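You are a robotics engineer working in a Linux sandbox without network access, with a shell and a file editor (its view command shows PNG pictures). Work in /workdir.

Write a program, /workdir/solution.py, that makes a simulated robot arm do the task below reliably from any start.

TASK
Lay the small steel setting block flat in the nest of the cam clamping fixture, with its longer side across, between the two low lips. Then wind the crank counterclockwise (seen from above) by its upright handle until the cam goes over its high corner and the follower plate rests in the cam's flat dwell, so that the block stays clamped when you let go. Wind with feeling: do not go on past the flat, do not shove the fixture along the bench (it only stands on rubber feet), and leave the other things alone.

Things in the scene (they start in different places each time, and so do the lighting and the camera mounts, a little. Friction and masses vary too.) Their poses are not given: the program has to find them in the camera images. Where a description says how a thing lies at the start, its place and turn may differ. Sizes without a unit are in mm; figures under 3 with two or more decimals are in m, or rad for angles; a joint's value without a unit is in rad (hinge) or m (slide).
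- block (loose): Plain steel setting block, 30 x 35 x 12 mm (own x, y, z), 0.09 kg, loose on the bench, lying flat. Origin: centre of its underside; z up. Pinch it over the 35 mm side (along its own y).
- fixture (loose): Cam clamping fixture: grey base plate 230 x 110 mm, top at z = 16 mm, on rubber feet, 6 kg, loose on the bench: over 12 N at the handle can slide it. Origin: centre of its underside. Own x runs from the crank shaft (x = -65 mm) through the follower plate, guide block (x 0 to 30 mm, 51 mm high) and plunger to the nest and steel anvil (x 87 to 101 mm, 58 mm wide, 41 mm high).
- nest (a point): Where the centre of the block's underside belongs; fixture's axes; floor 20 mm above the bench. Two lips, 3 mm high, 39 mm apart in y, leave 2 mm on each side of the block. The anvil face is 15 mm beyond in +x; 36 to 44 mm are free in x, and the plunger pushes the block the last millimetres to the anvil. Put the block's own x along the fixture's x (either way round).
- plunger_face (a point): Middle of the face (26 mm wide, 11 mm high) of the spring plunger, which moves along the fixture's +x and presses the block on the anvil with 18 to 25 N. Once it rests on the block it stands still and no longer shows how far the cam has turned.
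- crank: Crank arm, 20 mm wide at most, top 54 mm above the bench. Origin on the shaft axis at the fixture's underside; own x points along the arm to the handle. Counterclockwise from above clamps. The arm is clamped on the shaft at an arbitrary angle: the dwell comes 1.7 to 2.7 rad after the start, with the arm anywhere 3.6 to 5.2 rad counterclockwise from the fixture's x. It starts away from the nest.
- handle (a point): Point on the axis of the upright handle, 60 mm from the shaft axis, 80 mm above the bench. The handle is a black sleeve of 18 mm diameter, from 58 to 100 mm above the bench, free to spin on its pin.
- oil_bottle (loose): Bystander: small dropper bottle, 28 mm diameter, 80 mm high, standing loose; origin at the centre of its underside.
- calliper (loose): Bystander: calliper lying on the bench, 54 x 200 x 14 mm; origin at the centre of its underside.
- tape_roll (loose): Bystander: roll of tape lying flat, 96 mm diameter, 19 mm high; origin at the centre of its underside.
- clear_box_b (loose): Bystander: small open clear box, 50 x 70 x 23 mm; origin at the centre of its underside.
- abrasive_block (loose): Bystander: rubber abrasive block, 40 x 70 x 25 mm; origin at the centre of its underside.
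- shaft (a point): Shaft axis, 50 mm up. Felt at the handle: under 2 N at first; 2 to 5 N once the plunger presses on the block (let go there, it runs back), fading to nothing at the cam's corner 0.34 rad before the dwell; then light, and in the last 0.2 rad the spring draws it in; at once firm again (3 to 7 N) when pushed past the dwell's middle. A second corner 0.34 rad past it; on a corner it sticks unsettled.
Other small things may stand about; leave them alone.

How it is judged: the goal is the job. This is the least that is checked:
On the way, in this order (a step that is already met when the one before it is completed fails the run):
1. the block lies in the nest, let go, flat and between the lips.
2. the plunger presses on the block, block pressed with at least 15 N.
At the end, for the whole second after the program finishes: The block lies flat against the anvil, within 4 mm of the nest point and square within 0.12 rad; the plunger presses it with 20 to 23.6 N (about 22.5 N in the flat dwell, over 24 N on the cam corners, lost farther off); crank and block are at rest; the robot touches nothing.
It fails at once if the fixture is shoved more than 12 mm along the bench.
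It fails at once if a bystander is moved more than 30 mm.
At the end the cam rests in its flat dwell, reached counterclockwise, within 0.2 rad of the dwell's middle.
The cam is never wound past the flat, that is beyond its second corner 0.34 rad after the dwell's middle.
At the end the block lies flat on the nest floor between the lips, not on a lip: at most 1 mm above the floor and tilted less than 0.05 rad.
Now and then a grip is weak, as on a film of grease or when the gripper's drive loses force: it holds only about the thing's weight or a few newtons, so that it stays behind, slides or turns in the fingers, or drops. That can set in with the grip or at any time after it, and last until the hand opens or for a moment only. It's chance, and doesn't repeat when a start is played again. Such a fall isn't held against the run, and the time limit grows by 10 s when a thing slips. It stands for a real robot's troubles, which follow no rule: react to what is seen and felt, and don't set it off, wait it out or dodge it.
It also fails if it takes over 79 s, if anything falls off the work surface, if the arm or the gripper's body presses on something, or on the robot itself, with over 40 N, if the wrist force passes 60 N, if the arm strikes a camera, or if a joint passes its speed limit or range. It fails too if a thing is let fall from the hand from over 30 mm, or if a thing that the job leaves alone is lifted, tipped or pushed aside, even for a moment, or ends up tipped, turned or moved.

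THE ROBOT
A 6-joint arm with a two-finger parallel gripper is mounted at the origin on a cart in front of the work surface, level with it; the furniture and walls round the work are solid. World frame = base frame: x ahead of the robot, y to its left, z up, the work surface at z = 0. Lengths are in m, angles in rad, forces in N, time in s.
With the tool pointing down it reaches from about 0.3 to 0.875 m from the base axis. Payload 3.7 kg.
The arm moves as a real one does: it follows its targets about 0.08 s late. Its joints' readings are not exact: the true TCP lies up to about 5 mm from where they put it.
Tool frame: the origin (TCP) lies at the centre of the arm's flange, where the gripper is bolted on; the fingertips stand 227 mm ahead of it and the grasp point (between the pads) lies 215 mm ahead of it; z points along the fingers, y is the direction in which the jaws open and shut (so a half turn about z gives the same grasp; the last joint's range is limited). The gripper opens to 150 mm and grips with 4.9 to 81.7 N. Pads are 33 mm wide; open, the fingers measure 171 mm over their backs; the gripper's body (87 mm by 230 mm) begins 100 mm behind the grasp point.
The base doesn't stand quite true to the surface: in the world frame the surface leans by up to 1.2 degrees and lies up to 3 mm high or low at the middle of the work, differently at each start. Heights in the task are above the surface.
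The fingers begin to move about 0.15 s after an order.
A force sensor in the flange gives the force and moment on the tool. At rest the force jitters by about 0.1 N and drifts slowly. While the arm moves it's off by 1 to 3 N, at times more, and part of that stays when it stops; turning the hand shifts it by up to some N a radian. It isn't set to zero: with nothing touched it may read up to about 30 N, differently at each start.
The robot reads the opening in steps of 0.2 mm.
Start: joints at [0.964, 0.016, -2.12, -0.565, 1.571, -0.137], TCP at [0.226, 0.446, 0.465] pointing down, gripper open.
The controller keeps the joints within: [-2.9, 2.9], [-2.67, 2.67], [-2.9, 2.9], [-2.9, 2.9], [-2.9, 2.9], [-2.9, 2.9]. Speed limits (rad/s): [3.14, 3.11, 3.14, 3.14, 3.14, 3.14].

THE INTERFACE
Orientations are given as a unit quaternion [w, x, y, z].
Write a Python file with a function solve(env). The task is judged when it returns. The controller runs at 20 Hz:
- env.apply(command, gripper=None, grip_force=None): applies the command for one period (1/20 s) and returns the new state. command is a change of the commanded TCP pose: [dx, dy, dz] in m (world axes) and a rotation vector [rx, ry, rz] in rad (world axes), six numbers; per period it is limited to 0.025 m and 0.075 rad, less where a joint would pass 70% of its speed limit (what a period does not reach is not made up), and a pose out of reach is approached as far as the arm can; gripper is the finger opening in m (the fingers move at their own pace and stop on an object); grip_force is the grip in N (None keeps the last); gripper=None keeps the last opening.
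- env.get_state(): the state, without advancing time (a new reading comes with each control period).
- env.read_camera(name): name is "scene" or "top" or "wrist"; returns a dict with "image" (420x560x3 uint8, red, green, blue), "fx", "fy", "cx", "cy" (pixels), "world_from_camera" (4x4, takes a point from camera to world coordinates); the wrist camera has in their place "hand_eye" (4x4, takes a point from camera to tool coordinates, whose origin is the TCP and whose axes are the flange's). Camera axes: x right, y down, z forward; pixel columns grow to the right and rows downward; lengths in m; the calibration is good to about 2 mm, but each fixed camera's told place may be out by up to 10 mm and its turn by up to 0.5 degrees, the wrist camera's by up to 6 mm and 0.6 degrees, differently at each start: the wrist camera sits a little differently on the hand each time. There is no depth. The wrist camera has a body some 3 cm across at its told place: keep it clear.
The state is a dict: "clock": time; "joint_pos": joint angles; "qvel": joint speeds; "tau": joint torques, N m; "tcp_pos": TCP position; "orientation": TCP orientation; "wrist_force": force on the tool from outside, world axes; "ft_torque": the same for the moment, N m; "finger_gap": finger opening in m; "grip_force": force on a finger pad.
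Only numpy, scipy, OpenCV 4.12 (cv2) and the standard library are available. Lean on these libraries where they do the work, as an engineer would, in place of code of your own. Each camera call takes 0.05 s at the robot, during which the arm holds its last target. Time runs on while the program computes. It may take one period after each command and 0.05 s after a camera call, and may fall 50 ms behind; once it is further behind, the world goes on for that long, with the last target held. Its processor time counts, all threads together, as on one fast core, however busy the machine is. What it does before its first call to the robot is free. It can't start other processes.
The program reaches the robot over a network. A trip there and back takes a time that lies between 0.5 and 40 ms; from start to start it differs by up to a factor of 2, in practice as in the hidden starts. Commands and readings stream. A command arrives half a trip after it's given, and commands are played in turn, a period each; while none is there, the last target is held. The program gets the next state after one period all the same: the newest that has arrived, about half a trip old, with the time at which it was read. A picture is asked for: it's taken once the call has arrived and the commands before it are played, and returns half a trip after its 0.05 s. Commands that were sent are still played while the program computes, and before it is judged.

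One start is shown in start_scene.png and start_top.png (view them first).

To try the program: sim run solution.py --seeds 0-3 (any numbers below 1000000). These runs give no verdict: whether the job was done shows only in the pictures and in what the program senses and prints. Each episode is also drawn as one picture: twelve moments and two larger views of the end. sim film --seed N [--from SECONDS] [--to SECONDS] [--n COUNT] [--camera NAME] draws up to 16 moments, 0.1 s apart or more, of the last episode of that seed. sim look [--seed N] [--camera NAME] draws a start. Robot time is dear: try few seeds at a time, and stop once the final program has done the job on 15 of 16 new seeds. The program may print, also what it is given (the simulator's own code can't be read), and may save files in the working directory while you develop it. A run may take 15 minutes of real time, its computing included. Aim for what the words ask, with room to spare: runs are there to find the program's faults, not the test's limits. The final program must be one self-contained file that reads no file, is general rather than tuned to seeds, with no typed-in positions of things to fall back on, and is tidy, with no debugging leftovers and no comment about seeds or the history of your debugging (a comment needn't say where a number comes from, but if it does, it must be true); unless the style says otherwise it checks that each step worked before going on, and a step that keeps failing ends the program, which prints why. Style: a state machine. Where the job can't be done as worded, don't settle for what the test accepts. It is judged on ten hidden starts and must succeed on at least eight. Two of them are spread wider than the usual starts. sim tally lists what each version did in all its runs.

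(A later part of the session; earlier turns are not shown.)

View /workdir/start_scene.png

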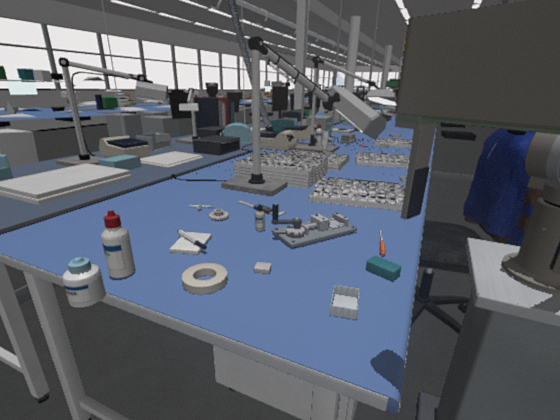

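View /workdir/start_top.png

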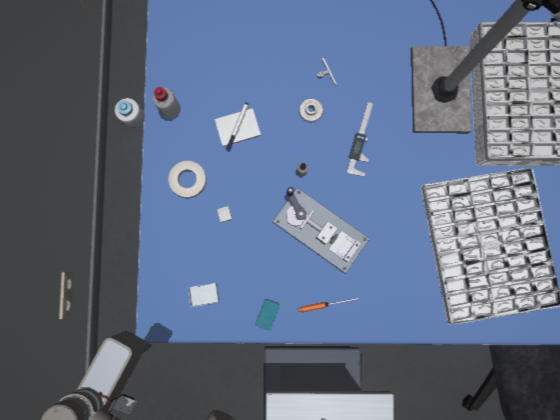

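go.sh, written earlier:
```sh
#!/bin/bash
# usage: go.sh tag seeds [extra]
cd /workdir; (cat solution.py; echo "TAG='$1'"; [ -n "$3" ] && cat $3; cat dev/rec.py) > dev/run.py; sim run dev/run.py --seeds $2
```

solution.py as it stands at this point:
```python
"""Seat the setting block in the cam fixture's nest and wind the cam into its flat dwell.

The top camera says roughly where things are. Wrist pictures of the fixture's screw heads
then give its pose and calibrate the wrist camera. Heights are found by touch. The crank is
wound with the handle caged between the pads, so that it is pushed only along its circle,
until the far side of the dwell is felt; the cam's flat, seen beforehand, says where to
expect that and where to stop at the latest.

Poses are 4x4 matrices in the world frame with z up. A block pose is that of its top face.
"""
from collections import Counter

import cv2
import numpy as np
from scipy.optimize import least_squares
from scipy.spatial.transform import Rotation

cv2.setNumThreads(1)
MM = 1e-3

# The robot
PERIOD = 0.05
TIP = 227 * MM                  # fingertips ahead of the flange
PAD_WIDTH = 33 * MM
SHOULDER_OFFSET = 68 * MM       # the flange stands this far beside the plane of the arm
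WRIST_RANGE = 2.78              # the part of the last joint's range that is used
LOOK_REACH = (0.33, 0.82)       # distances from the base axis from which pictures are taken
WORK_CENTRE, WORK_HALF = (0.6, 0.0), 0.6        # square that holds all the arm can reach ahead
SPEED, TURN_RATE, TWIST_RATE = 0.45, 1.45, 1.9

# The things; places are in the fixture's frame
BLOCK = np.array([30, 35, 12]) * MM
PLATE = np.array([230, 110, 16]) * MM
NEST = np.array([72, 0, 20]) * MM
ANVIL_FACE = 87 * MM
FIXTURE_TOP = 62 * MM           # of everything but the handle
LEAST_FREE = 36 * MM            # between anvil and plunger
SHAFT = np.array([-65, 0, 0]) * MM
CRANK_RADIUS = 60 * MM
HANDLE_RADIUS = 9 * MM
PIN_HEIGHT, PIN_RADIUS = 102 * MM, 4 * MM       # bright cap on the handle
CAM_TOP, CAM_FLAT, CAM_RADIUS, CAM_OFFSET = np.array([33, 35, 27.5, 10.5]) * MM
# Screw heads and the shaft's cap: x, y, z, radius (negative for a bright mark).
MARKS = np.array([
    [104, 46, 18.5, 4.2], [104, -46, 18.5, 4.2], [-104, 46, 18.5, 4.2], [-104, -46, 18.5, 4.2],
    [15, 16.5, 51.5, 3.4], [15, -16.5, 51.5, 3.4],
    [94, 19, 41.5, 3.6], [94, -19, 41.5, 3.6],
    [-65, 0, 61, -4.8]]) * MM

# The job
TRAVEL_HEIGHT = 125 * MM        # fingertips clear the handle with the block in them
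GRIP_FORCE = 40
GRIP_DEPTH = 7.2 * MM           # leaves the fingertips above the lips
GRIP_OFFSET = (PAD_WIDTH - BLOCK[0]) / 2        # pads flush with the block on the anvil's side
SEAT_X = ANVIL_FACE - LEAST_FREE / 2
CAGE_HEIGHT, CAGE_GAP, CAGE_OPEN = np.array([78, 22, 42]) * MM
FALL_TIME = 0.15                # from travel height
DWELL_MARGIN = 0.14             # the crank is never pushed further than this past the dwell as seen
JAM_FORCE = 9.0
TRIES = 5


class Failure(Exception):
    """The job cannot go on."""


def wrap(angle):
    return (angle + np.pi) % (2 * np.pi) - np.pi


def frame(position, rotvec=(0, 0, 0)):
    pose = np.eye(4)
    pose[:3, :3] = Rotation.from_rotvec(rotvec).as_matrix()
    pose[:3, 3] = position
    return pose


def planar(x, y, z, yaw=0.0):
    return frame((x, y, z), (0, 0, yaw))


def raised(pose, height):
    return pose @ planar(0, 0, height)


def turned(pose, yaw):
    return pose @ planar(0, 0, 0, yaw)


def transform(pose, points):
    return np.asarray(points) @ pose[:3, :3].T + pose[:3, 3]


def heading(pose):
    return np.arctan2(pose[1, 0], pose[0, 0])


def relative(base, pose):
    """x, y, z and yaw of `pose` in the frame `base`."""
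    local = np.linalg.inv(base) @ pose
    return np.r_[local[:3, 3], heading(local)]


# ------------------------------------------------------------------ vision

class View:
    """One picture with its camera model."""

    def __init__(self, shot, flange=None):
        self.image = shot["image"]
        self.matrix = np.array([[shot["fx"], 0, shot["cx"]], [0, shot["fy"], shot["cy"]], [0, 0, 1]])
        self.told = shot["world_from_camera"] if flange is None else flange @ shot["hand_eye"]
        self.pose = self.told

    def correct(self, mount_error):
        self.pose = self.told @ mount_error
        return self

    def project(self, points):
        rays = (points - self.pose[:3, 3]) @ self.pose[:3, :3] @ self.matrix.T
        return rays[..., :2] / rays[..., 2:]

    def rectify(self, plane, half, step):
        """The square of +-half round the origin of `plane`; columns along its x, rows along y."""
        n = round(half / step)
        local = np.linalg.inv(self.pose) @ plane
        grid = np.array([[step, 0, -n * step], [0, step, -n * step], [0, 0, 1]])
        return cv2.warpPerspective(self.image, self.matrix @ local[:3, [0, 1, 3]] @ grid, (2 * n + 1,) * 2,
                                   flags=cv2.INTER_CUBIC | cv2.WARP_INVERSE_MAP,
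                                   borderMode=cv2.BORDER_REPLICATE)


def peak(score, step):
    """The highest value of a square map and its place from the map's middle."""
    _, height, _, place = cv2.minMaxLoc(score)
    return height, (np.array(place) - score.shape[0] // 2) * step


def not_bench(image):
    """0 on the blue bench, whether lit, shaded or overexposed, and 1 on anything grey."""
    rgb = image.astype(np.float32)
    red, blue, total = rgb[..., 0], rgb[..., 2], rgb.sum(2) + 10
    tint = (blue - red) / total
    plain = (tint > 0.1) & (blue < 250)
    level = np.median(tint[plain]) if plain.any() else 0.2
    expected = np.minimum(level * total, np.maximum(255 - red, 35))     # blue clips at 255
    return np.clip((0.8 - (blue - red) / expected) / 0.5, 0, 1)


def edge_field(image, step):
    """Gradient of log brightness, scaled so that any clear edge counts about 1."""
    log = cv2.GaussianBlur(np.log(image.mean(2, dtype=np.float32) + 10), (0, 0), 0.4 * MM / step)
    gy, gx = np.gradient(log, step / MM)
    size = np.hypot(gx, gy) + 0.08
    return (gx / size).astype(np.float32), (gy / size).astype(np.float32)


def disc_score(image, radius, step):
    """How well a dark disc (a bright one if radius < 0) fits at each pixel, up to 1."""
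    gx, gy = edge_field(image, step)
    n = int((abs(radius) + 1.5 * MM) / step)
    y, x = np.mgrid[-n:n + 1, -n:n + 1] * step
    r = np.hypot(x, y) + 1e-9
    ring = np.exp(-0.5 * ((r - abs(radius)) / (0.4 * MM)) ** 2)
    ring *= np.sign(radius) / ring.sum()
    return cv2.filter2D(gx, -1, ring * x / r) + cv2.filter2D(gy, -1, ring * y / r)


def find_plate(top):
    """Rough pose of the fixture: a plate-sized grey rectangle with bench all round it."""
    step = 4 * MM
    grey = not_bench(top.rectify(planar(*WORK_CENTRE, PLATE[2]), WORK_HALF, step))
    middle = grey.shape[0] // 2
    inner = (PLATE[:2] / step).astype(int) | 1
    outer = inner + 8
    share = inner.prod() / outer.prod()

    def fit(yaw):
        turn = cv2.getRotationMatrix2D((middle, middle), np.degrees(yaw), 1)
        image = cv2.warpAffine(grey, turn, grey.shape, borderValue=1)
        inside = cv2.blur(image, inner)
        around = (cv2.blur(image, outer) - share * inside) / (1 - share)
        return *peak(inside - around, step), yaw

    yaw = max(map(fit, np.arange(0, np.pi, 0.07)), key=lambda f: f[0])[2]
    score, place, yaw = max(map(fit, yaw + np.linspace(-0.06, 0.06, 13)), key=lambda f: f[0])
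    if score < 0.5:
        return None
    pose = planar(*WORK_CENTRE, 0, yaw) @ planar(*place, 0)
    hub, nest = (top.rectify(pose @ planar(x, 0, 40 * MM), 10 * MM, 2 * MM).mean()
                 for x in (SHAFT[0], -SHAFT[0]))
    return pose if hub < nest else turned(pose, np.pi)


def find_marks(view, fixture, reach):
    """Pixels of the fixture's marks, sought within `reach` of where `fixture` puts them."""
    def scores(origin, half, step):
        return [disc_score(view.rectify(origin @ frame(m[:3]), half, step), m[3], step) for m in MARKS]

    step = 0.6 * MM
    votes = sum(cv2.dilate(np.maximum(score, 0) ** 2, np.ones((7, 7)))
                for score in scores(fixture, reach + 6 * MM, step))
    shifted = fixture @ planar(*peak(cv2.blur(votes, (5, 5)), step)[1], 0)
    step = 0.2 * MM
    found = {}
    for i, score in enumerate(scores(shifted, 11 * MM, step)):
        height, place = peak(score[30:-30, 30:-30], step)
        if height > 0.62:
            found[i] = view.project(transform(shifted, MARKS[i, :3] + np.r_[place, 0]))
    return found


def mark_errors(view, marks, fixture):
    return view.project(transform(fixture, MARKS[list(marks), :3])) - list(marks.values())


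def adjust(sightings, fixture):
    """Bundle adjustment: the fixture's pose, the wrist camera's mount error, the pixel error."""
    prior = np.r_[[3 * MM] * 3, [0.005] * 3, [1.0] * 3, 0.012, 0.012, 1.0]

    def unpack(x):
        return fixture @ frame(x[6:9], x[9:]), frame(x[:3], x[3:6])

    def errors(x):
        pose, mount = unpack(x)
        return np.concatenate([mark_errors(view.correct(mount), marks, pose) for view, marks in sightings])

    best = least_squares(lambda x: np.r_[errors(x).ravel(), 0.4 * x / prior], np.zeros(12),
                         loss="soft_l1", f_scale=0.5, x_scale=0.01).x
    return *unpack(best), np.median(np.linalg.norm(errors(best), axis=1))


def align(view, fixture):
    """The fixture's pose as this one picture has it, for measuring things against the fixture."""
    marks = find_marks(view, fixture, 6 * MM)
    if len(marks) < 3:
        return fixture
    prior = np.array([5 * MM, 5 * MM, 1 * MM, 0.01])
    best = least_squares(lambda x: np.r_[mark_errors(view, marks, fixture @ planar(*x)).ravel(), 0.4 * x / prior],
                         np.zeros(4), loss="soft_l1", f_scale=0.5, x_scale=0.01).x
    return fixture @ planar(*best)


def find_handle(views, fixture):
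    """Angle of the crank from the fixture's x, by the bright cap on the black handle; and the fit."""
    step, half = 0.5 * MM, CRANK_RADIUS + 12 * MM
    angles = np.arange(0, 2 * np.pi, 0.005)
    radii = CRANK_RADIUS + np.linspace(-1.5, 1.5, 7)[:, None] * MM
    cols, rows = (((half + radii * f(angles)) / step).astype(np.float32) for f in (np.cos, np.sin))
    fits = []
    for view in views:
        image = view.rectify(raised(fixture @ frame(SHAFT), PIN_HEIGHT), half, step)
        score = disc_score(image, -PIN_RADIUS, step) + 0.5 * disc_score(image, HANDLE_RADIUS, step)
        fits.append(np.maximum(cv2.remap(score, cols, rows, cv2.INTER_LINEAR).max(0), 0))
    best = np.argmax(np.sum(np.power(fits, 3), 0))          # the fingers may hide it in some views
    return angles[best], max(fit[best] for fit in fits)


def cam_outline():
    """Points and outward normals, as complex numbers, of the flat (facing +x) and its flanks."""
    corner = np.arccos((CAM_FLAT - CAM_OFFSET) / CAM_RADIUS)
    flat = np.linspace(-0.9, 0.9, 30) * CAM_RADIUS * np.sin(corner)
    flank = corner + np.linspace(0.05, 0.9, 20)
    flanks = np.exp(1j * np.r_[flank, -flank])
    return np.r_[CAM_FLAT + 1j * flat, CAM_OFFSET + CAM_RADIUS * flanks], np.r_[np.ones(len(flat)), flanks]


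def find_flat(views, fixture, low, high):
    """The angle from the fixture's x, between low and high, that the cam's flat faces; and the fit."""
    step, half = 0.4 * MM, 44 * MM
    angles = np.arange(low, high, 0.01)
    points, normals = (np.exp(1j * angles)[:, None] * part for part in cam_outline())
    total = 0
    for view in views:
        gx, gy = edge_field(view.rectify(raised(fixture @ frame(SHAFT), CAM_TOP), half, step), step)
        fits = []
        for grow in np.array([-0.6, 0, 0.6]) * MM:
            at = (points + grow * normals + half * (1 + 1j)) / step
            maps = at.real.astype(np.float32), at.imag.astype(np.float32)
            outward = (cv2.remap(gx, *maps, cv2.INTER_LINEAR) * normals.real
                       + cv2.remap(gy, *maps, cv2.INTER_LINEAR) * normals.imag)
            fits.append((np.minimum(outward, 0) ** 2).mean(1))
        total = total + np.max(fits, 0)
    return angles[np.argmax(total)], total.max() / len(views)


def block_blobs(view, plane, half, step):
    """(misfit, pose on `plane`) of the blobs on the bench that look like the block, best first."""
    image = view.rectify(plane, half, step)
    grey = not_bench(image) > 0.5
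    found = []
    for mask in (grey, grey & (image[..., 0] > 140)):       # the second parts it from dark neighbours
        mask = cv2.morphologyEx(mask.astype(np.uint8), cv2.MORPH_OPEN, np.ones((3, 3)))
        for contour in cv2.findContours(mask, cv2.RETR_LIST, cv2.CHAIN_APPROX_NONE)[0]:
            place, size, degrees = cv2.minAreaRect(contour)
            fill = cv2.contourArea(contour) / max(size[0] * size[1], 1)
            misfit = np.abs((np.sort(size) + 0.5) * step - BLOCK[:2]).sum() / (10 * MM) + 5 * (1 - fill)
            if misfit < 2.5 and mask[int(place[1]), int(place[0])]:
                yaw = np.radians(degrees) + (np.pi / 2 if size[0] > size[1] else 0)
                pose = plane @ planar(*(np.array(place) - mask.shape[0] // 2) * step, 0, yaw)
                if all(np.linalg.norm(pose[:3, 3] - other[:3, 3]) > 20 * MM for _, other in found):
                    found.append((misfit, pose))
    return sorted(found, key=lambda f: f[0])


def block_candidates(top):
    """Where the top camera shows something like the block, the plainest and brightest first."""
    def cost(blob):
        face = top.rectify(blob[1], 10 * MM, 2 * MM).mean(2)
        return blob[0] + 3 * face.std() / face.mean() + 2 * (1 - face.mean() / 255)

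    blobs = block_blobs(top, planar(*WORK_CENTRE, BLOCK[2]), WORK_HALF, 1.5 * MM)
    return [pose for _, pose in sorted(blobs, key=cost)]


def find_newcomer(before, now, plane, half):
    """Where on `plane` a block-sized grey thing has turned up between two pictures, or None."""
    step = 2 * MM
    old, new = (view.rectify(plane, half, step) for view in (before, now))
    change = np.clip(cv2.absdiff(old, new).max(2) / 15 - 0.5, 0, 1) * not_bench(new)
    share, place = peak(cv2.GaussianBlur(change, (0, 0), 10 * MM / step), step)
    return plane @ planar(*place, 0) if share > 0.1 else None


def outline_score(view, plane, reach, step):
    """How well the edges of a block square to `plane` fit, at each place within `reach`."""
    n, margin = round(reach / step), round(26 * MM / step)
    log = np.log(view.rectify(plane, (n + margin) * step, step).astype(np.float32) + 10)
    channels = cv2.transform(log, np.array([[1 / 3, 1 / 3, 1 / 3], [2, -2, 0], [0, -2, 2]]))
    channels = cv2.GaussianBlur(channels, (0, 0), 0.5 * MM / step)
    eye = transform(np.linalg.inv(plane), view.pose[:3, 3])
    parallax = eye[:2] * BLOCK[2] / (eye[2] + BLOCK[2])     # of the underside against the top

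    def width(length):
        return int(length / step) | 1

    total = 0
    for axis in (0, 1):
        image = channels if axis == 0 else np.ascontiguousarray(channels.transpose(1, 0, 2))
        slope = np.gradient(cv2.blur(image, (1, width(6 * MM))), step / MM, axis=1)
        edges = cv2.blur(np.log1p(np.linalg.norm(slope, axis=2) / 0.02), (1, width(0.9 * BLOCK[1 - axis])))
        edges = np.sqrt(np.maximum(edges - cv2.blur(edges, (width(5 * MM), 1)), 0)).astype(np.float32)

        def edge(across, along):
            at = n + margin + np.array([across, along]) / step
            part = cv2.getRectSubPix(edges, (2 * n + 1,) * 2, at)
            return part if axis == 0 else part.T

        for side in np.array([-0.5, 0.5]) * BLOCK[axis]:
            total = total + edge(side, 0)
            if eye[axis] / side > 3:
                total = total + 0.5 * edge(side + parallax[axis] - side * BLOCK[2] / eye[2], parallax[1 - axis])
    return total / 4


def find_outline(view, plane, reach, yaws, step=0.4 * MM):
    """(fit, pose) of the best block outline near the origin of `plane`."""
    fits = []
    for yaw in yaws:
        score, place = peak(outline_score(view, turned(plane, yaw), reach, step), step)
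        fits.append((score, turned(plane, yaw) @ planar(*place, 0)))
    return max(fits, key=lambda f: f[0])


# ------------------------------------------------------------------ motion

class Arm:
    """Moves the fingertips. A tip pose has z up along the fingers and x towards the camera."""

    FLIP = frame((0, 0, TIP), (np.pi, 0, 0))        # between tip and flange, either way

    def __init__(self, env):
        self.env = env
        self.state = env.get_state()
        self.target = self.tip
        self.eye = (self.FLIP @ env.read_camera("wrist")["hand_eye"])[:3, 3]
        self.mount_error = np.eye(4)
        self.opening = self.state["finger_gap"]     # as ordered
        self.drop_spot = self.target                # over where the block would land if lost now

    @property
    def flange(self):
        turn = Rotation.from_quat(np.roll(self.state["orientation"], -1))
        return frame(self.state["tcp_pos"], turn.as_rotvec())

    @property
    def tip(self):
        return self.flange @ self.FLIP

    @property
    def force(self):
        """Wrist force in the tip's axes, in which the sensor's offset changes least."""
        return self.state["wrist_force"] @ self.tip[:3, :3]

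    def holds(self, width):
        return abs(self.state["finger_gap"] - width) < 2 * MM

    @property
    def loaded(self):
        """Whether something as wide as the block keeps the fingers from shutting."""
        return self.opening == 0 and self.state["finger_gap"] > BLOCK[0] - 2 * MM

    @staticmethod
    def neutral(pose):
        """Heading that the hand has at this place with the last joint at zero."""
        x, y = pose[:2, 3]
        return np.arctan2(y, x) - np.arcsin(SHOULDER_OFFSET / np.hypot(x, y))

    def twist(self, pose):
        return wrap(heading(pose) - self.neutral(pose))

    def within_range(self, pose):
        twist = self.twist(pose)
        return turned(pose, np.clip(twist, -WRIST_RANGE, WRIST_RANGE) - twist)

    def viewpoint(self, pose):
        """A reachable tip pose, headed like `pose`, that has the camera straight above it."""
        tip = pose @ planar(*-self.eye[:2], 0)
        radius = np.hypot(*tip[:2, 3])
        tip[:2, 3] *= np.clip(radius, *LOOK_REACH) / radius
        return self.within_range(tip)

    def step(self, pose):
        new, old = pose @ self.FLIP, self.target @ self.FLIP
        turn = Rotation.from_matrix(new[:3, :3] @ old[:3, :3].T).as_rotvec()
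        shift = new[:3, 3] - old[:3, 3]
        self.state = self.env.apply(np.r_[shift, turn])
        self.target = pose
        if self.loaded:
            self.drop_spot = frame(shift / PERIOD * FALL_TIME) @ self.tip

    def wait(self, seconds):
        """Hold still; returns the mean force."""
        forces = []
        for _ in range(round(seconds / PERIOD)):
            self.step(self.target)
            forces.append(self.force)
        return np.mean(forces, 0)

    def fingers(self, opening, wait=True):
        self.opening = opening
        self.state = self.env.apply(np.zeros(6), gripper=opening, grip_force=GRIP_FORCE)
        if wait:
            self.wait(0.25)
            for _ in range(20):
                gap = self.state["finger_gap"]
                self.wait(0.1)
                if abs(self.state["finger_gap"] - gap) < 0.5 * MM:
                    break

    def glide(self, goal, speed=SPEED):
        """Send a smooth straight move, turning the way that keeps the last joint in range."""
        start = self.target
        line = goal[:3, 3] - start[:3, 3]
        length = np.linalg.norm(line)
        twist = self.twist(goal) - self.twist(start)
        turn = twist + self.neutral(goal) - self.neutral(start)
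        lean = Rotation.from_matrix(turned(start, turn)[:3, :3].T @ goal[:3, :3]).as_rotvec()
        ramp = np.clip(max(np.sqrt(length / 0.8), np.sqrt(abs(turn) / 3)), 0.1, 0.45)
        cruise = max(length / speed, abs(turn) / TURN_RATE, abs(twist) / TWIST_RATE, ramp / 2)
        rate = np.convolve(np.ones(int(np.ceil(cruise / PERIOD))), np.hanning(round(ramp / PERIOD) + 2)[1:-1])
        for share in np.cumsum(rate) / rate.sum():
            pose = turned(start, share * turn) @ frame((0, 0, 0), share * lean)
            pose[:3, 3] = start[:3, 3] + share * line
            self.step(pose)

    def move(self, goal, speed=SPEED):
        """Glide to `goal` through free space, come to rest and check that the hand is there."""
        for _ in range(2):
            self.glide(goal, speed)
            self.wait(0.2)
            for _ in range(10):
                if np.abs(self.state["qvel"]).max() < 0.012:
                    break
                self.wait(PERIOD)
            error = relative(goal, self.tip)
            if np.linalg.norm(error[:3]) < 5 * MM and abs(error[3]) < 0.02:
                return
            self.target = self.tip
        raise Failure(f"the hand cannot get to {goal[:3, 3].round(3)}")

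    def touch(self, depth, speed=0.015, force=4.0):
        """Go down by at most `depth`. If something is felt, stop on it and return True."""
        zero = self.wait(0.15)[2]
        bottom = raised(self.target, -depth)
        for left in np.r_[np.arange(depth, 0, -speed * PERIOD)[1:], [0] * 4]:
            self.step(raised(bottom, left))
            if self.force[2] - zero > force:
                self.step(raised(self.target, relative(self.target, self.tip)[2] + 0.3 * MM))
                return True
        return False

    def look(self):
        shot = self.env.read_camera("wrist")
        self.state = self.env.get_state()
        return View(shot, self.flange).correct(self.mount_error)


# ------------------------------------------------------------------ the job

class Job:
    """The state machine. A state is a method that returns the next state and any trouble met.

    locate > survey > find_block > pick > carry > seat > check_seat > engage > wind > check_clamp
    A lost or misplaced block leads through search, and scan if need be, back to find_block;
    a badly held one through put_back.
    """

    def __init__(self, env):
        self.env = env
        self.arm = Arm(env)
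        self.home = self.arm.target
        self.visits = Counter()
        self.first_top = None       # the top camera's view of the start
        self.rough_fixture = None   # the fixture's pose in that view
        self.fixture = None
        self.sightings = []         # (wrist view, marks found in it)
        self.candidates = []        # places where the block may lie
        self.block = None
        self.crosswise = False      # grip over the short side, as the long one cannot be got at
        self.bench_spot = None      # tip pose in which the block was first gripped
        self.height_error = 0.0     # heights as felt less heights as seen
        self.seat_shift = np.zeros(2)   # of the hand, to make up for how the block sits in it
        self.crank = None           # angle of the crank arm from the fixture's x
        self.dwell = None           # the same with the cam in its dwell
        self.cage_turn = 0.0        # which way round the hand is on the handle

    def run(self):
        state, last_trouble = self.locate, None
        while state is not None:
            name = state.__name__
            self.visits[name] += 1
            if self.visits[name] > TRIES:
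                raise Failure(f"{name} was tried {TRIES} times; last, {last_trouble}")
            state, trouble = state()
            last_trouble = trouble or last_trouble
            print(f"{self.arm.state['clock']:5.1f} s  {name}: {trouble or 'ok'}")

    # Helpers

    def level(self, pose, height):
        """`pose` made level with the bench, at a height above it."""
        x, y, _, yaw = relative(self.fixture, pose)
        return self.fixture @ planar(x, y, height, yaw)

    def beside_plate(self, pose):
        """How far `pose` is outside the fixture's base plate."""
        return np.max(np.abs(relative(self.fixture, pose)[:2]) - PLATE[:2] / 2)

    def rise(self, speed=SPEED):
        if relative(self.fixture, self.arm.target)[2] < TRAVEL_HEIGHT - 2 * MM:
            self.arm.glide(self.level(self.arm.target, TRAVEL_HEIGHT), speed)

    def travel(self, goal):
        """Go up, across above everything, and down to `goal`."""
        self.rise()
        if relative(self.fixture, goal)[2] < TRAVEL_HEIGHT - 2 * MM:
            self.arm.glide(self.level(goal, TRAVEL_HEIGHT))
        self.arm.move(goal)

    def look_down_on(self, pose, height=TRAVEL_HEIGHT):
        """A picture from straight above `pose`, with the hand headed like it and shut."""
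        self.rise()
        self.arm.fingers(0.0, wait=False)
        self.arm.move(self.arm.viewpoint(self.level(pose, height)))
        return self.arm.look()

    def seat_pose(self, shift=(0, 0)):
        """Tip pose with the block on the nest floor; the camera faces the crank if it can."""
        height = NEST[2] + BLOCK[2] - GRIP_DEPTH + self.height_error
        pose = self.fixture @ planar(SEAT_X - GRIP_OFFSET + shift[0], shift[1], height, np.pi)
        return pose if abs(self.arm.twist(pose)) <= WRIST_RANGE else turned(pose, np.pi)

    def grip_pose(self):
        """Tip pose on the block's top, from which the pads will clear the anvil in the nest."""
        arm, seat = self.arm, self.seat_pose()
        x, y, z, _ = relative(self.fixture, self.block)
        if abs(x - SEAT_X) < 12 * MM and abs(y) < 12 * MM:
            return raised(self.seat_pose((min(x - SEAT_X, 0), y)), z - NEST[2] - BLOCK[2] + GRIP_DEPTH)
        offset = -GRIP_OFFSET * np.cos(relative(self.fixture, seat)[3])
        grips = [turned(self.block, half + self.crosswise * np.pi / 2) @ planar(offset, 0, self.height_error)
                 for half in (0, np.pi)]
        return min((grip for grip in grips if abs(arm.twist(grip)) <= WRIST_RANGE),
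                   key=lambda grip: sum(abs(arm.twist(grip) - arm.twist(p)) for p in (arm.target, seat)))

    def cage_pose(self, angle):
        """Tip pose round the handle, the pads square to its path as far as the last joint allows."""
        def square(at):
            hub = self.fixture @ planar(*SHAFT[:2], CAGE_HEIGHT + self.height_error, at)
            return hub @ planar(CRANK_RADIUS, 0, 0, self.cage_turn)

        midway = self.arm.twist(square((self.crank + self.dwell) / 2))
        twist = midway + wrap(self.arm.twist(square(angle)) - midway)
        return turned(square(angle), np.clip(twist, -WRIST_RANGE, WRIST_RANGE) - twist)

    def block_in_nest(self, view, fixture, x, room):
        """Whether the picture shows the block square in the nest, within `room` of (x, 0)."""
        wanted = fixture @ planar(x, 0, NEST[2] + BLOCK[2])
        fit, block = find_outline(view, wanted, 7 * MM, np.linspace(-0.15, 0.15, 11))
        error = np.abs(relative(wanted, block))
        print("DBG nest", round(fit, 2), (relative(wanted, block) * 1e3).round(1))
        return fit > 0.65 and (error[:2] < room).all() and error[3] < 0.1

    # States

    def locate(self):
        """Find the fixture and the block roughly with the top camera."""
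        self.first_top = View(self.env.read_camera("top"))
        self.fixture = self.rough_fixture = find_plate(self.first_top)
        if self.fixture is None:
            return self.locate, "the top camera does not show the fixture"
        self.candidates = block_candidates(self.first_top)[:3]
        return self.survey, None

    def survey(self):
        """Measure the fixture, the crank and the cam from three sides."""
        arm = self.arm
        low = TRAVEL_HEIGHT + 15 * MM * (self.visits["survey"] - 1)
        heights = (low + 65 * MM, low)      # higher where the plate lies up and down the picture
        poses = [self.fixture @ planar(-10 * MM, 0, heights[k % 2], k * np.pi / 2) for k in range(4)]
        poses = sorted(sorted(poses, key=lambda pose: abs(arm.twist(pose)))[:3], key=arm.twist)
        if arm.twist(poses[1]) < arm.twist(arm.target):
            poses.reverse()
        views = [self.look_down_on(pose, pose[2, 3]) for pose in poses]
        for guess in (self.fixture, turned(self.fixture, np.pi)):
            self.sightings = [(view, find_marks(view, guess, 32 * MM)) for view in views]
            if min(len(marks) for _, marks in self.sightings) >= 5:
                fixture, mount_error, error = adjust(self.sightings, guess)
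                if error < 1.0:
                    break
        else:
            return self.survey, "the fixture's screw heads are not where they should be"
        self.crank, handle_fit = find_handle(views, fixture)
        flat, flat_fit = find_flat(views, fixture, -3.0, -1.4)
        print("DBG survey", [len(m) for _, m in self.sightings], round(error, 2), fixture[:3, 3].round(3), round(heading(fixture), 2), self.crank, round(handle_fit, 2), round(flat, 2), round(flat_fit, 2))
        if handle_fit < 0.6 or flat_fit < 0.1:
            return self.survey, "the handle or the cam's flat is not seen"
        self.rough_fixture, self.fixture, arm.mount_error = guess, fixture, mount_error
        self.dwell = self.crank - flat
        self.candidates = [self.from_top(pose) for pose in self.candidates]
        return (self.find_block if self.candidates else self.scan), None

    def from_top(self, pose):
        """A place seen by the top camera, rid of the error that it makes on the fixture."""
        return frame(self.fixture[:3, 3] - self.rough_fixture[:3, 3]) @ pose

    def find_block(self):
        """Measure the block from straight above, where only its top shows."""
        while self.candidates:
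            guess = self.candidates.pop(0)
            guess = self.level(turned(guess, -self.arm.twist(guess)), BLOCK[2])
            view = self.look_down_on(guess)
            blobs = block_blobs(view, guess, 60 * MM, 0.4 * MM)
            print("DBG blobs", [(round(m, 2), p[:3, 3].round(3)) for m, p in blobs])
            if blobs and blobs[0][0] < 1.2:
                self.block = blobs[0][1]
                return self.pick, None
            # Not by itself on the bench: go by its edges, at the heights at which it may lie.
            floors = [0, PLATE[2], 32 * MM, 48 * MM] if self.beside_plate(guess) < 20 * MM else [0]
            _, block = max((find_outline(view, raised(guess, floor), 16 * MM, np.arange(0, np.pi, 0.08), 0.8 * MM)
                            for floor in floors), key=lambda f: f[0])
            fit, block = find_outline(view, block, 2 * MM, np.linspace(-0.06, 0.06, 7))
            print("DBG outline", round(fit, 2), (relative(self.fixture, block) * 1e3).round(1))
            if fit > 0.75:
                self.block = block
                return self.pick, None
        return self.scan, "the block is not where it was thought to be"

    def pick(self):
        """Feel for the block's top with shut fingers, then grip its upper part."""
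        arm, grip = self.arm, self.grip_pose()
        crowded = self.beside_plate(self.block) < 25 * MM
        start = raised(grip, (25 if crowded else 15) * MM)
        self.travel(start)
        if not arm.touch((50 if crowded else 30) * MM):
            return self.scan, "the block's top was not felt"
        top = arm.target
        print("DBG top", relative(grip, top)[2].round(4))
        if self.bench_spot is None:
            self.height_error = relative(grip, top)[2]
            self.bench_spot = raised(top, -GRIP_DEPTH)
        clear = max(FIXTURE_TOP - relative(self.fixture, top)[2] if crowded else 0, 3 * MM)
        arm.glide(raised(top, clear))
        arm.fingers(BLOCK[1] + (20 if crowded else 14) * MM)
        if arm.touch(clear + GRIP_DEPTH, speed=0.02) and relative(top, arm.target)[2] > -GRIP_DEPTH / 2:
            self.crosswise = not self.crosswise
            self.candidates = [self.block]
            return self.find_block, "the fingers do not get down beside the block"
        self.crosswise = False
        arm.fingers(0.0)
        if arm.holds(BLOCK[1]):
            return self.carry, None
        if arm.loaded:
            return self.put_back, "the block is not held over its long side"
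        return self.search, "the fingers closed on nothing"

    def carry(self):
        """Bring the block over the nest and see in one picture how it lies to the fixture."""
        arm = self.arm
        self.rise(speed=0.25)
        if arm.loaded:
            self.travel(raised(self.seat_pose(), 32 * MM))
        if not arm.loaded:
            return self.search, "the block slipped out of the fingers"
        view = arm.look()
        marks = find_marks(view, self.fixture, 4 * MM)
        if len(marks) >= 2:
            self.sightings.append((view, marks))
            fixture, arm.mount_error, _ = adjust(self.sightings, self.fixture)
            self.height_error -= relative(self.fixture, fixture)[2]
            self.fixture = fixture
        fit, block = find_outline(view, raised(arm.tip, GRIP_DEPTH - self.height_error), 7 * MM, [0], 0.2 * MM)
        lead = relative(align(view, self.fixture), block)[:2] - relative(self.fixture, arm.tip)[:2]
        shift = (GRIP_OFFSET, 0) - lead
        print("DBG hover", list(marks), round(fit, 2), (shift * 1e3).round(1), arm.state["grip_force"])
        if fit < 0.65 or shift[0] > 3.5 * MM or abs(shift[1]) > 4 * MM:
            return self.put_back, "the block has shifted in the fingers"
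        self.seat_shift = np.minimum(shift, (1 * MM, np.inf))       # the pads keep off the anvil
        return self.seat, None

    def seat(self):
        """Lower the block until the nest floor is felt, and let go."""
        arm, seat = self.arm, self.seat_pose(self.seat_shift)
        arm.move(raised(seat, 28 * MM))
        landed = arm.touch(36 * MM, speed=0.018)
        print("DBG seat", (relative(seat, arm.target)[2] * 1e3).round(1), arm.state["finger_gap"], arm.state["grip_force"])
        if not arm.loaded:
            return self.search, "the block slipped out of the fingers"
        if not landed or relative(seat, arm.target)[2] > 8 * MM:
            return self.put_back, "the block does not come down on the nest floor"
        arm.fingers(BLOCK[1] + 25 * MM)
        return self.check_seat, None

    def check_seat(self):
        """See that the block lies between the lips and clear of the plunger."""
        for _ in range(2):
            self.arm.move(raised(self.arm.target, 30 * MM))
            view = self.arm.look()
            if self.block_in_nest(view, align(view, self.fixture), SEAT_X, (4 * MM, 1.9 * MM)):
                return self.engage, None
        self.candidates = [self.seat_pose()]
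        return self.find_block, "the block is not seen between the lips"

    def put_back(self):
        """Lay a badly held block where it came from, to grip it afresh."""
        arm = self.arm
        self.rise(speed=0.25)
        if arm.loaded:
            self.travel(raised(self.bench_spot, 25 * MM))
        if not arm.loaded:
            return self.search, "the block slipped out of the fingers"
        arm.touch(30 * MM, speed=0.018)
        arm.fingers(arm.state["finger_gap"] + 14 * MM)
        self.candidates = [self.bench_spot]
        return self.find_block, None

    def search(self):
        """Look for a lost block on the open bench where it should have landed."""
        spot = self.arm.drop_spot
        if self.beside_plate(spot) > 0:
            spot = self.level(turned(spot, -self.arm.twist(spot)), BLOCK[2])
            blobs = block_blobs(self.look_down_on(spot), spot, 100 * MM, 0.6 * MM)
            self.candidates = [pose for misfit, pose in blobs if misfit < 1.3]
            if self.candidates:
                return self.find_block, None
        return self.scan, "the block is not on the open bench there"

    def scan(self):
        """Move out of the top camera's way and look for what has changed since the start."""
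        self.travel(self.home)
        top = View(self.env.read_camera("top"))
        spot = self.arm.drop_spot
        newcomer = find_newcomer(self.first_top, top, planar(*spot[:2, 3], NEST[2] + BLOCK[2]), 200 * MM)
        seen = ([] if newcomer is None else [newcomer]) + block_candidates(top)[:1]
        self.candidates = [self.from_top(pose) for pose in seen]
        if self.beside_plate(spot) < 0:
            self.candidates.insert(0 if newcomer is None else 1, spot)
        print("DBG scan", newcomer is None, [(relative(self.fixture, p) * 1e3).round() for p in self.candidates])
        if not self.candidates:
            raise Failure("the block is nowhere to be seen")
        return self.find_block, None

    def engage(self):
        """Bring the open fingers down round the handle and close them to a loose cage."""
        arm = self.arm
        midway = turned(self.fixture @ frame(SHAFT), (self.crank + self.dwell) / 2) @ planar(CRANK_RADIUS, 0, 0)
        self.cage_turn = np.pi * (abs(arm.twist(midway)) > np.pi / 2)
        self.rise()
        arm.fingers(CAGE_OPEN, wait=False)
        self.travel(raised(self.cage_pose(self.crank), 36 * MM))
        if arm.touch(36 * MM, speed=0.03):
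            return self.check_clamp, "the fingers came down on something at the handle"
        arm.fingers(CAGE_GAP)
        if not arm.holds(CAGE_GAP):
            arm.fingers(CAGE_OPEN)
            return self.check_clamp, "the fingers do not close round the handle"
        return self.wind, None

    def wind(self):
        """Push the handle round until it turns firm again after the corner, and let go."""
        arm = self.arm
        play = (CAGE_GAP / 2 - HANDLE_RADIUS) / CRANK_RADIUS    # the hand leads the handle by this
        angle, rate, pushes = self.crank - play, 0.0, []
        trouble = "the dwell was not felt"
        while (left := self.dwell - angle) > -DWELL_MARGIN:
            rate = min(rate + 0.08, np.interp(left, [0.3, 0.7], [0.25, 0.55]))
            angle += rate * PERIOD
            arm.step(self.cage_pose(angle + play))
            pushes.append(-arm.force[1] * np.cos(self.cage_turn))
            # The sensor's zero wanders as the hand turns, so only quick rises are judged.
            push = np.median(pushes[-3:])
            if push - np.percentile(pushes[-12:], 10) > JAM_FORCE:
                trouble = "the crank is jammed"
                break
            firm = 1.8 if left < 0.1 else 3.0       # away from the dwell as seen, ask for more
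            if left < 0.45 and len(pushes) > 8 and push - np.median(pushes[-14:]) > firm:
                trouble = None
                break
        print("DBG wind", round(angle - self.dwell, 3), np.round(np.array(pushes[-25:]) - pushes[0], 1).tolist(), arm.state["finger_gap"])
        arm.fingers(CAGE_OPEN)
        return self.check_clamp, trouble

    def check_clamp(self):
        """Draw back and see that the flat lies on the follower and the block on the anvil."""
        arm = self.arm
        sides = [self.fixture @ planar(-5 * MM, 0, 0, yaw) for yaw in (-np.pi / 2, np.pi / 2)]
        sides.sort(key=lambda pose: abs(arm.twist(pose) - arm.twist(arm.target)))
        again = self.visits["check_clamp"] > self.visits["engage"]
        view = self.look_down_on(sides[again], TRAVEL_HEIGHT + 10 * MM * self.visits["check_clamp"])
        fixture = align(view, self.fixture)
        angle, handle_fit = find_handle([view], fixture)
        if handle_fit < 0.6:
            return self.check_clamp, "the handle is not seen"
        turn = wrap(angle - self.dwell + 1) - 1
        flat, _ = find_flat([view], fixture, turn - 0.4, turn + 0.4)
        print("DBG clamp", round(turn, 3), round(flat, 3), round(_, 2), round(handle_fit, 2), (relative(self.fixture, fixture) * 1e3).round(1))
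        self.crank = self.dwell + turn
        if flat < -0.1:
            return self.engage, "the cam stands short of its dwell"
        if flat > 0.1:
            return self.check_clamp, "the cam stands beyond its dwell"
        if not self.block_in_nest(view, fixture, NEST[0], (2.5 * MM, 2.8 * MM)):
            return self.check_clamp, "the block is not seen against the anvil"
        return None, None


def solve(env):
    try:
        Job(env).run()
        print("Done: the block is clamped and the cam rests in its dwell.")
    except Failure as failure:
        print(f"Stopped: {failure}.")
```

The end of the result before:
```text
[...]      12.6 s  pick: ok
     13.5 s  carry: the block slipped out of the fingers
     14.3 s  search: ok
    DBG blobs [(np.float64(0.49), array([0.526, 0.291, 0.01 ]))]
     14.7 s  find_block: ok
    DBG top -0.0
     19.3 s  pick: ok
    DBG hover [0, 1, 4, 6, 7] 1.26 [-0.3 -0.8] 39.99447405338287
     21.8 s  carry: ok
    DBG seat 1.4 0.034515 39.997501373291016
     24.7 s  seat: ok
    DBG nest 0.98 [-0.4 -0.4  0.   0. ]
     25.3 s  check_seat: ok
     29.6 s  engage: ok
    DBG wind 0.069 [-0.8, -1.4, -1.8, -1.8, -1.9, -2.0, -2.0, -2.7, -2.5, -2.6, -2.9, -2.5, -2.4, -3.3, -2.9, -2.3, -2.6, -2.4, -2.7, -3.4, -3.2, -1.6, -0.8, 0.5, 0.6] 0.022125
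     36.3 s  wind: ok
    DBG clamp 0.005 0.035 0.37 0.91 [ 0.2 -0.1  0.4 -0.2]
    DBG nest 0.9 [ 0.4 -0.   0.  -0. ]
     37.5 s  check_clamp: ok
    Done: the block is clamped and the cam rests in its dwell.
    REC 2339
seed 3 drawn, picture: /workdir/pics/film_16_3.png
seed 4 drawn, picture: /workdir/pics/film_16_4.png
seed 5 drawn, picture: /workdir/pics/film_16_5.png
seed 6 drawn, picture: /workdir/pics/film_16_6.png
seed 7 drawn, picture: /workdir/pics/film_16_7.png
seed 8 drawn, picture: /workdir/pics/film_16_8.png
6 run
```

```bash
cd /workdir; cat > dev/ends.py <<'E'
exec(open('/workdir/dev/util.py').read())
ims=[]
for k in sys.argv[1:]:
    d=load(k); F,M,S=calib(d); V=d['V']
    seat=[v for v,s in zip(V[2:],d['shots'][2:]) if s['name']=='wrist' and abs(s['state']['finger_gap']-0.06)<0.002]
    row=[]
    for v in (seat[-1] if seat else V[-1],V[-1]):
        if v.told is not None and v is V[-1] and d['shots'][-1]['name']!='wrist': pass
        A=align(v,F); fit,b=find_outline(v,A@planar(.07,0,.032),0.007,np.linspace(-.15,.15,11))
        im=v.rectify(A@planar(.069,0,.032),0.035,0.00025)
        c=transform(np.linalg.inv(A@planar(.069,0,.032))@b,np.array([[1,1,0],[1,-1,0],[-1,-1,0],[-1,1,0]])*BLOCK/2)[:,:2]/0.00025+140
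        for p in c: cv2.circle(im,tuple(int(x) for x in p.round()),3,(255,0,0))
        cv2.putText(im,k,(3,14),0,0.5,(255,255,0)); row.append(im)
    row.append(V[-1].rectify(A@planar(-.05,0,.033),0.056,0.0004))
    ims.append(np.hstack(row))
grid(ims,2)
E
rm data/ra_*; python3 dev/ends.py 8333 1606 2507 7929 4976 2339
```

View /workdir/m.png

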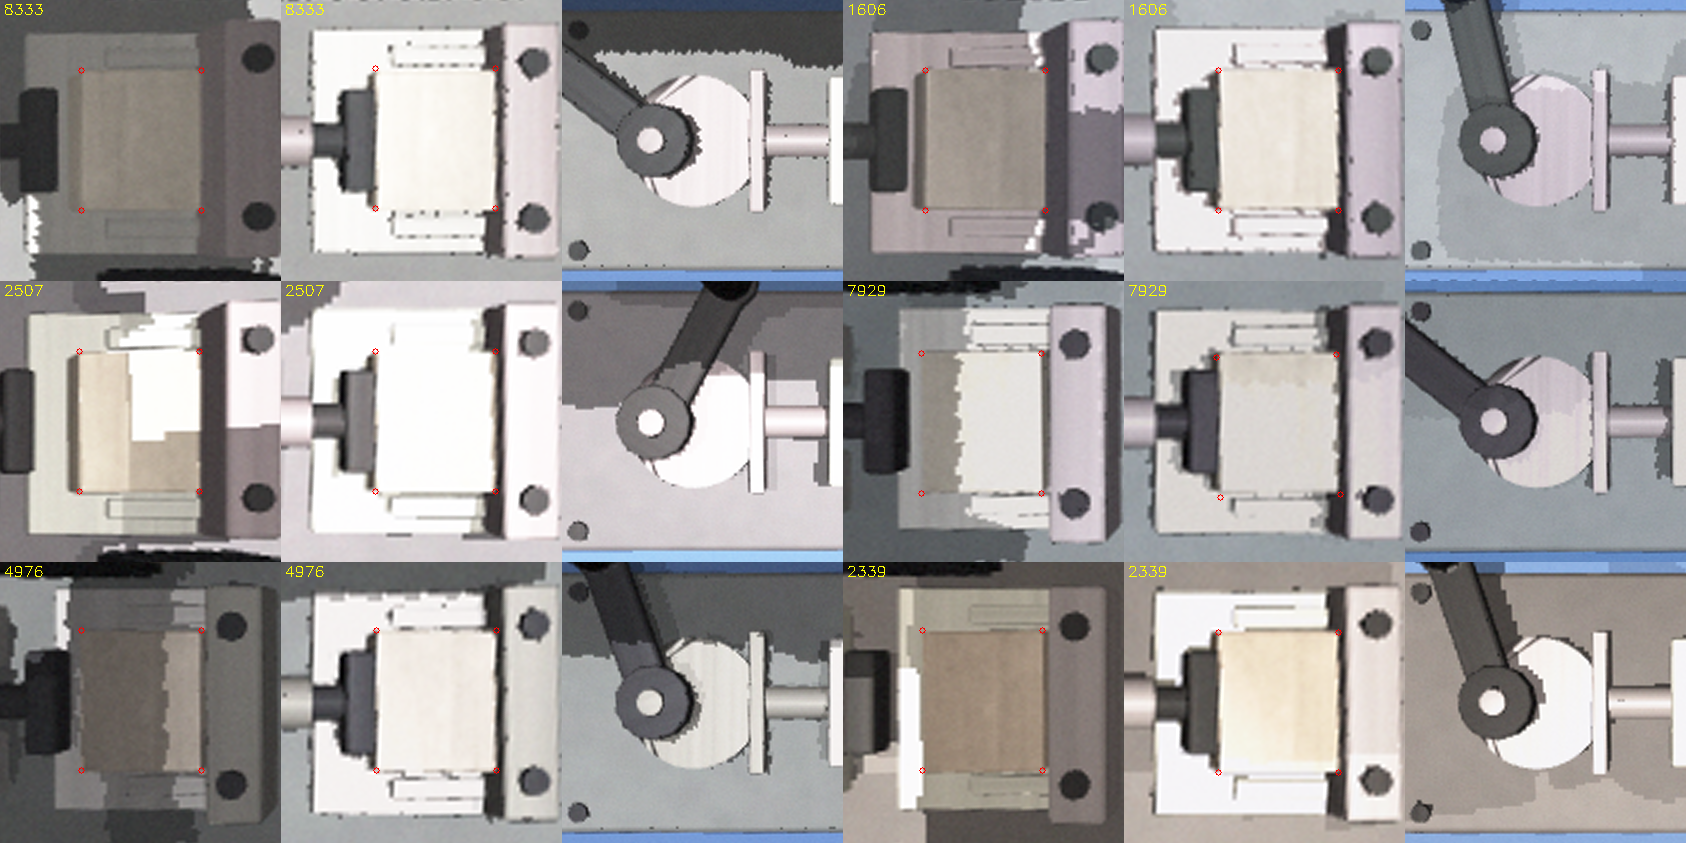

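```bash
cd /workdir; sed -i 's/SEAT_X, (4 \* MM, 1.9 \* MM)/SEAT_X, (6 * MM, 1.9 * MM)/' solution.py
cat > dev/fault.py <<'E'

_step=Arm.step; _ji=Job.__init__; _seat=Job.seat; _wind=Job.wind; FJ={}
def ji(s,env): _ji(s,env); FJ['j']=s
def step(s,pose):
    _step(s,pose); j=FJ.get('j')
    if MODE[0]=='drop' and j.visits['carry']==1 and j.visits['seat']==0:
        if 'n' not in FJ:
            r=relative(j.seat_pose(),s.tip)
            if np.hypot(*r[:2])<MODE[1] and r[2]<MODE[2]: FJ['n']=0; print('INJECT',r.round(3))
    if 'n' in FJ: FJ['n']+=1
def seat(s):
    if MODE[0]=='shift' and s.visits['seat']==1: s.seat_shift=s.seat_shift+np.array(MODE[1:]); print('INJECT')
    return _seat(s)
def wind(s):
    if MODE[0]=='short' and s.visits['wind']==1:
        global DWELL_MARGIN
        k=DWELL_MARGIN; DWELL_MARGIN=-MODE[1]; r=_wind(s); DWELL_MARGIN=k; return r
    return _wind(s)
Arm.step=step; Job.__init__=ji; Job.seat=seat; Job.wind=wind
_s0=solve
def solve(env):
    class E:
        get_state=staticmethod(env.get_state); read_camera=staticmethod(env.read_camera)
        def apply(s,c,gripper=None,grip_force=None):
            n=FJ.get('n')
            if n==1: gripper=0.037
            if n==5: gripper=0.0
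            return env.apply(c,gripper=gripper,grip_force=grip_force)
    _s0(E())
E
cat > dev/f.sh <<'E'
#!/bin/bash
cd /workdir; (echo "MODE=$2"; cat dev/fault.py) > dev/x.py; echo "=== $2"; dev/go.sh f $1 dev/x.py | grep -v "DBG wind\|DBG survey\|drawn\|printed\|1 run"
E
chmod +x dev/f.sh
dev/f.sh 10 "('drop',0.24,1)"; dev/f.sh 11 "('drop',0.13,1)"; dev/f.sh 12 "('drop',0.06,1)"; dev/f.sh 13 "('drop',0.01,0.09)"; dev/f.sh 14 "('shift',0,0.0035)"; dev/f.sh 15 "('short',0.34)"
```

```text
=== ('drop',0.24,1)
seed 10: ran (70.12 s, 0.57 s of it while the program computed)
  peaks (forces smoothed over 0.04 s; joint_speed as a share of its limit): {'wrist_N': 30.47, 'joint_speed': 0.6}
      0.0 s  locate: ok
      6.1 s  survey: ok
    DBG blobs [(np.float64(0.39), array([0.46 , 0.324, 0.013]))]
      8.7 s  find_block: ok
    DBG top 0.0026
     13.9 s  pick: ok
    INJECT [-0.172  0.163  0.097 -0.1  ]
     17.0 s  carry: the block slipped out of the fingers
     17.0 s  search: the block is not on the open bench there
    DBG scan False [array([ 18.,  78.,  32., 333.]), array([ 63.,   4., 125., -26.]), array([  22.,   76.,   12., 3094.])]
     19.6 s  scan: ok
    DBG blobs [(np.float64(0.41), array([ 0.666, -0.026,  0.005]))]
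     21.7 s  find_block: ok
    DBG top 0.0019
     28.3 s  pick: the fingers do not get down beside the block
    DBG blobs [(np.float64(0.42), array([ 0.667, -0.026,  0.005]))]
     29.6 s  find_block: ok
    DBG top 0.0019
     38.2 s  pick: the block is not held over its long side
     43.8 s  put_back: ok
    DBG blobs [(np.float64(0.38), array([0.459, 0.325, 0.013]))]
     45.9 s  find_block: ok
    DBG top 0.0
     50.9 s  pick: ok
    DBG hover [0, 1, 4, 6, 7] 1.19 [ 0.2 -0.6] 39.989524483680725
     54.0 s  carry: ok
    DBG seat 2.6 0.034692 39.99195456504822
     56.8 s  seat: ok
    DBG nest 0.9 [-0.4 -0.4  0.  -0. ]
     57.4 s  check_seat: ok
     61.2 s  engage: ok
     67.3 s  wind: ok
    DBG clamp -0.005 0.015 0.26 1.04 [ 0.3 -0.1  0.5 -0. ]
    DBG nest 0.94 [ 0.4 -0.4  0.  -0. ]
     68.7 s  check_clamp: ok
    Done: the block is clamped and the cam rests in its dwell.
    REC 7797
=== ('drop',0.13,1)
seed 11: ran (47.88 s, 0.78 s of it while the program computed)
  peaks (forces smoothed over 0.04 s; joint_speed as a share of its limit): {'wrist_N': 14.58, 'joint_speed': 0.5}
      0.0 s  locate: ok
      6.0 s  survey: ok
    DBG blobs [(np.float64(0.32), array([0.408, 0.418, 0.002]))]
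      8.6 s  find_block: ok
    DBG top 0.0017
     14.1 s  pick: ok
    INJECT [0.103 0.062 0.098 0.137]
     17.4 s  carry: the block slipped out of the fingers
     17.4 s  search: the block is not on the open bench there
    DBG scan False [array([  74.,  -14.,   31., 1758.]), array([  69.,   -0.,  125., 3140.]), array([ -209.,    63.,    13., -2955.])]
     19.9 s  scan: ok
    DBG blobs []
    DBG outline 0.95 [6.8100e+01 1.1000e+00 2.8000e+01 3.1098e+03]
     22.0 s  find_block: ok
    DBG top 0.0063
     29.6 s  pick: ok
    DBG hover [0, 4, 5, 8] 1.19 [-1.3  1.1] 39.99473333358765
     31.2 s  carry: ok
    DBG seat 2.5 0.034515 39.9976372718811
     34.0 s  seat: ok
    DBG nest 0.98 [0.4 0.  0.  0. ]
     34.6 s  check_seat: ok
     40.4 s  engage: ok
     45.4 s  wind: ok
    DBG clamp -0.02 0.01 0.31 0.96 [-0.4  0.3 -0.6  0.7]
    DBG nest 1.03 [ 0.   0.4  0.  -0. ]
     46.4 s  check_clamp: ok
    Done: the block is clamped and the cam rests in its dwell.
    REC 7911
=== ('drop',0.06,1)
seed 12: ran (46.54 s, 0.75 s of it while the program computed)
  peaks (forces smoothed over 0.04 s; joint_speed as a share of its limit): {'wrist_N': 18.35, 'joint_speed': 0.51}
      0.0 s  locate: ok
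      5.9 s  survey: ok
    DBG blobs [(np.float64(0.35), array([0.599, 0.342, 0.012]))]
      8.2 s  find_block: ok
    DBG top -0.0031
     14.1 s  pick: ok
    INJECT [0.019 0.047 0.103 0.25 ]
     17.5 s  carry: the block slipped out of the fingers
     17.5 s  search: the block is not on the open bench there
    DBG scan False [array([   59.,    48.,    32., -3096.]), array([   67.,    -0.,   113., -3141.]), array([ -218.,   484.,     8., -2888.])]
     19.7 s  scan: ok
    DBG blobs []
    DBG outline 1.15 [   58.8    50.     28.  -2767.1]
     21.6 s  find_block: ok
    DBG top 0.0028
     29.2 s  pick: ok
    DBG hover [0, 4, 5, 8] 1.28 [0.6 0.4] 39.991673827171326
     31.4 s  carry: ok
    DBG seat 3.1 0.034338 39.99013066291809
     34.2 s  seat: ok
    DBG nest 1.08 [ 0.8 -0.  -0.  -0. ]
     34.8 s  check_seat: ok
     38.7 s  engage: ok
     43.7 s  wind: ok
    DBG clamp -0.03 0.01 0.32 0.92 [-0.2 -0.2  0.4  0. ]
    DBG nest 0.89 [ 0.4 -0.   0.  -0. ]
     45.1 s  check_clamp: ok
    Done: the block is clamped and the cam rests in its dwell.
    REC 7699
=== ('drop',0.01,0.09)
seed 13: ran (57.89 s, 0.99 s of it while the program computed)
  peaks (forces smoothed over 0.04 s; joint_speed as a share of its limit): {'wrist_N': 8.14, 'joint_speed': 0.51}
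      0.0 s  locate: ok
      6.0 s  survey: ok
    DBG blobs [(np.float64(0.43), array([0.537, 0.304, 0.015]))]
      8.4 s  find_block: ok
    DBG top -0.0023
     13.4 s  pick: ok
    INJECT [0.003 0.001 0.087 0.001]
     16.2 s  carry: the block slipped out of the fingers
     16.2 s  search: the block is not on the open bench there
    DBG scan False [array([ 63.,  -4.,  33., 164.]), array([68.,  1., 55.,  1.]), array([ 190., -463.,   18.,  375.])]
     18.7 s  scan: ok
    DBG blobs []
    DBG outline 0.84 [   65.9    -4.1    44.  -3141.2]
     20.8 s  find_block: ok
    DBG top -0.0088
     28.3 s  pick: ok
     29.0 s  carry: the block slipped out of the fingers
     29.0 s  search: the block is not on the open bench there
    DBG scan False [array([ 64.,   2.,  33., 164.]), array([63., -4., 52.,  0.]), array([ 190., -463.,   18.,  375.])]
     31.0 s  scan: ok
    DBG blobs []
    DBG outline 0.79 [6.6000e+01 2.1000e+00 4.4000e+01 3.1116e+03]
     33.1 s  find_block: ok
    DBG top -0.0107
     40.8 s  pick: ok
    DBG hover [0, 1, 4, 6, 7] 1.26 [ 0.1 -0.5] 39.99511241912842
     42.5 s  carry: ok
    DBG seat 1.8 0.034515 40.000834465026855
     45.3 s  seat: ok
    DBG nest 0.79 [ -0.8   0.    0.  -30. ]
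     45.9 s  check_seat: ok
     49.9 s  engage: ok
     55.0 s  wind: ok
    DBG clamp -0.025 0.015 0.28 1.02 [ 0.4 -0.   0.7 -0.6]
    DBG nest 0.94 [0.4 0.  0.  0. ]
     56.5 s  check_clamp: ok
    Done: the block is clamped and the cam rests in its dwell.
    REC 5227
=== ('shift',0,0.0035)
seed 14: ran (34.68 s, 0.64 s of it while the program computed)
  peaks (forces smoothed over 0.04 s; joint_speed as a share of its limit): {'wrist_N': 13.62, 'joint_speed': 0.57}
      0.0 s  locate: ok
      6.0 s  survey: ok
    DBG blobs [(np.float64(0.32), array([0.414, 0.241, 0.008]))]
      8.6 s  find_block: ok
    DBG top -0.0005
     14.9 s  pick: ok
    DBG hover [0, 4, 5, 8] 1.18 [-5.5  0.7] 39.99840974807739
     18.0 s  carry: ok
    INJECT
    DBG seat 5.3 0.034515 40.00042676925659
     20.6 s  seat: ok
    DBG nest 0.89 [ -2.7   3.7   0.  -30. ]
    DBG nest 0.88 [ -3.2   0.5   0.  -30. ]
     21.9 s  check_seat: ok
     25.8 s  engage: ok
     31.8 s  wind: ok
    DBG clamp 0.005 -0.005 0.25 0.9 [ 0.4  0.3  0.3 -0.1]
    DBG nest 0.95 [1.2 2.4 0.  0. ]
     33.3 s  check_clamp: ok
    Done: the block is clamped and the cam rests in its dwell.
    REC 2013
=== ('short',0.34)
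seed 15: ran (45.91 s, 0.66 s of it while the program computed)
  peaks (forces smoothed over 0.04 s; joint_speed as a share of its limit): {'wrist_N': 9.53, 'joint_speed': 0.55}
      0.0 s  locate: ok
      6.0 s  survey: ok
    DBG blobs [(np.float64(0.33), array([0.587, 0.267, 0.013]))]
      8.6 s  find_block: ok
    DBG top -0.0028
     13.4 s  pick: ok
     14.2 s  carry: the block slipped out of the fingers
     15.1 s  search: ok
    DBG blobs [(np.float64(0.38), array([0.587, 0.268, 0.013]))]
     15.5 s  find_block: ok
    DBG top 0.0
     20.1 s  pick: ok
    DBG hover [0, 1, 4, 6, 7] 1.13 [-0.4 -0.4] 39.99959886074066
     23.0 s  carry: ok
    DBG seat 2.2 0.034515 40.00269412994385
     25.8 s  seat: ok
    DBG nest 0.97 [-0.8  0.   0.   0. ]
     26.4 s  check_seat: ok
     30.4 s  engage: ok
     34.9 s  wind: the dwell was not felt
    DBG clamp -0.34 -0.33 0.43 0.95 [-0.1  0.1  0.3 -0.1]
     35.9 s  check_clamp: the cam stands short of its dwell
     41.0 s  engage: ok
     43.1 s  wind: ok
    DBG clamp -0.025 0.005 0.31 0.85 [ 0.2 -0.2  0.4 -0.4]
    DBG nest 0.94 [ 0.4 -0.8  0.  30. ]
     44.5 s  check_clamp: ok
    Done: the block is clamped and the cam rests in its dwell.
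    REC 5077
```

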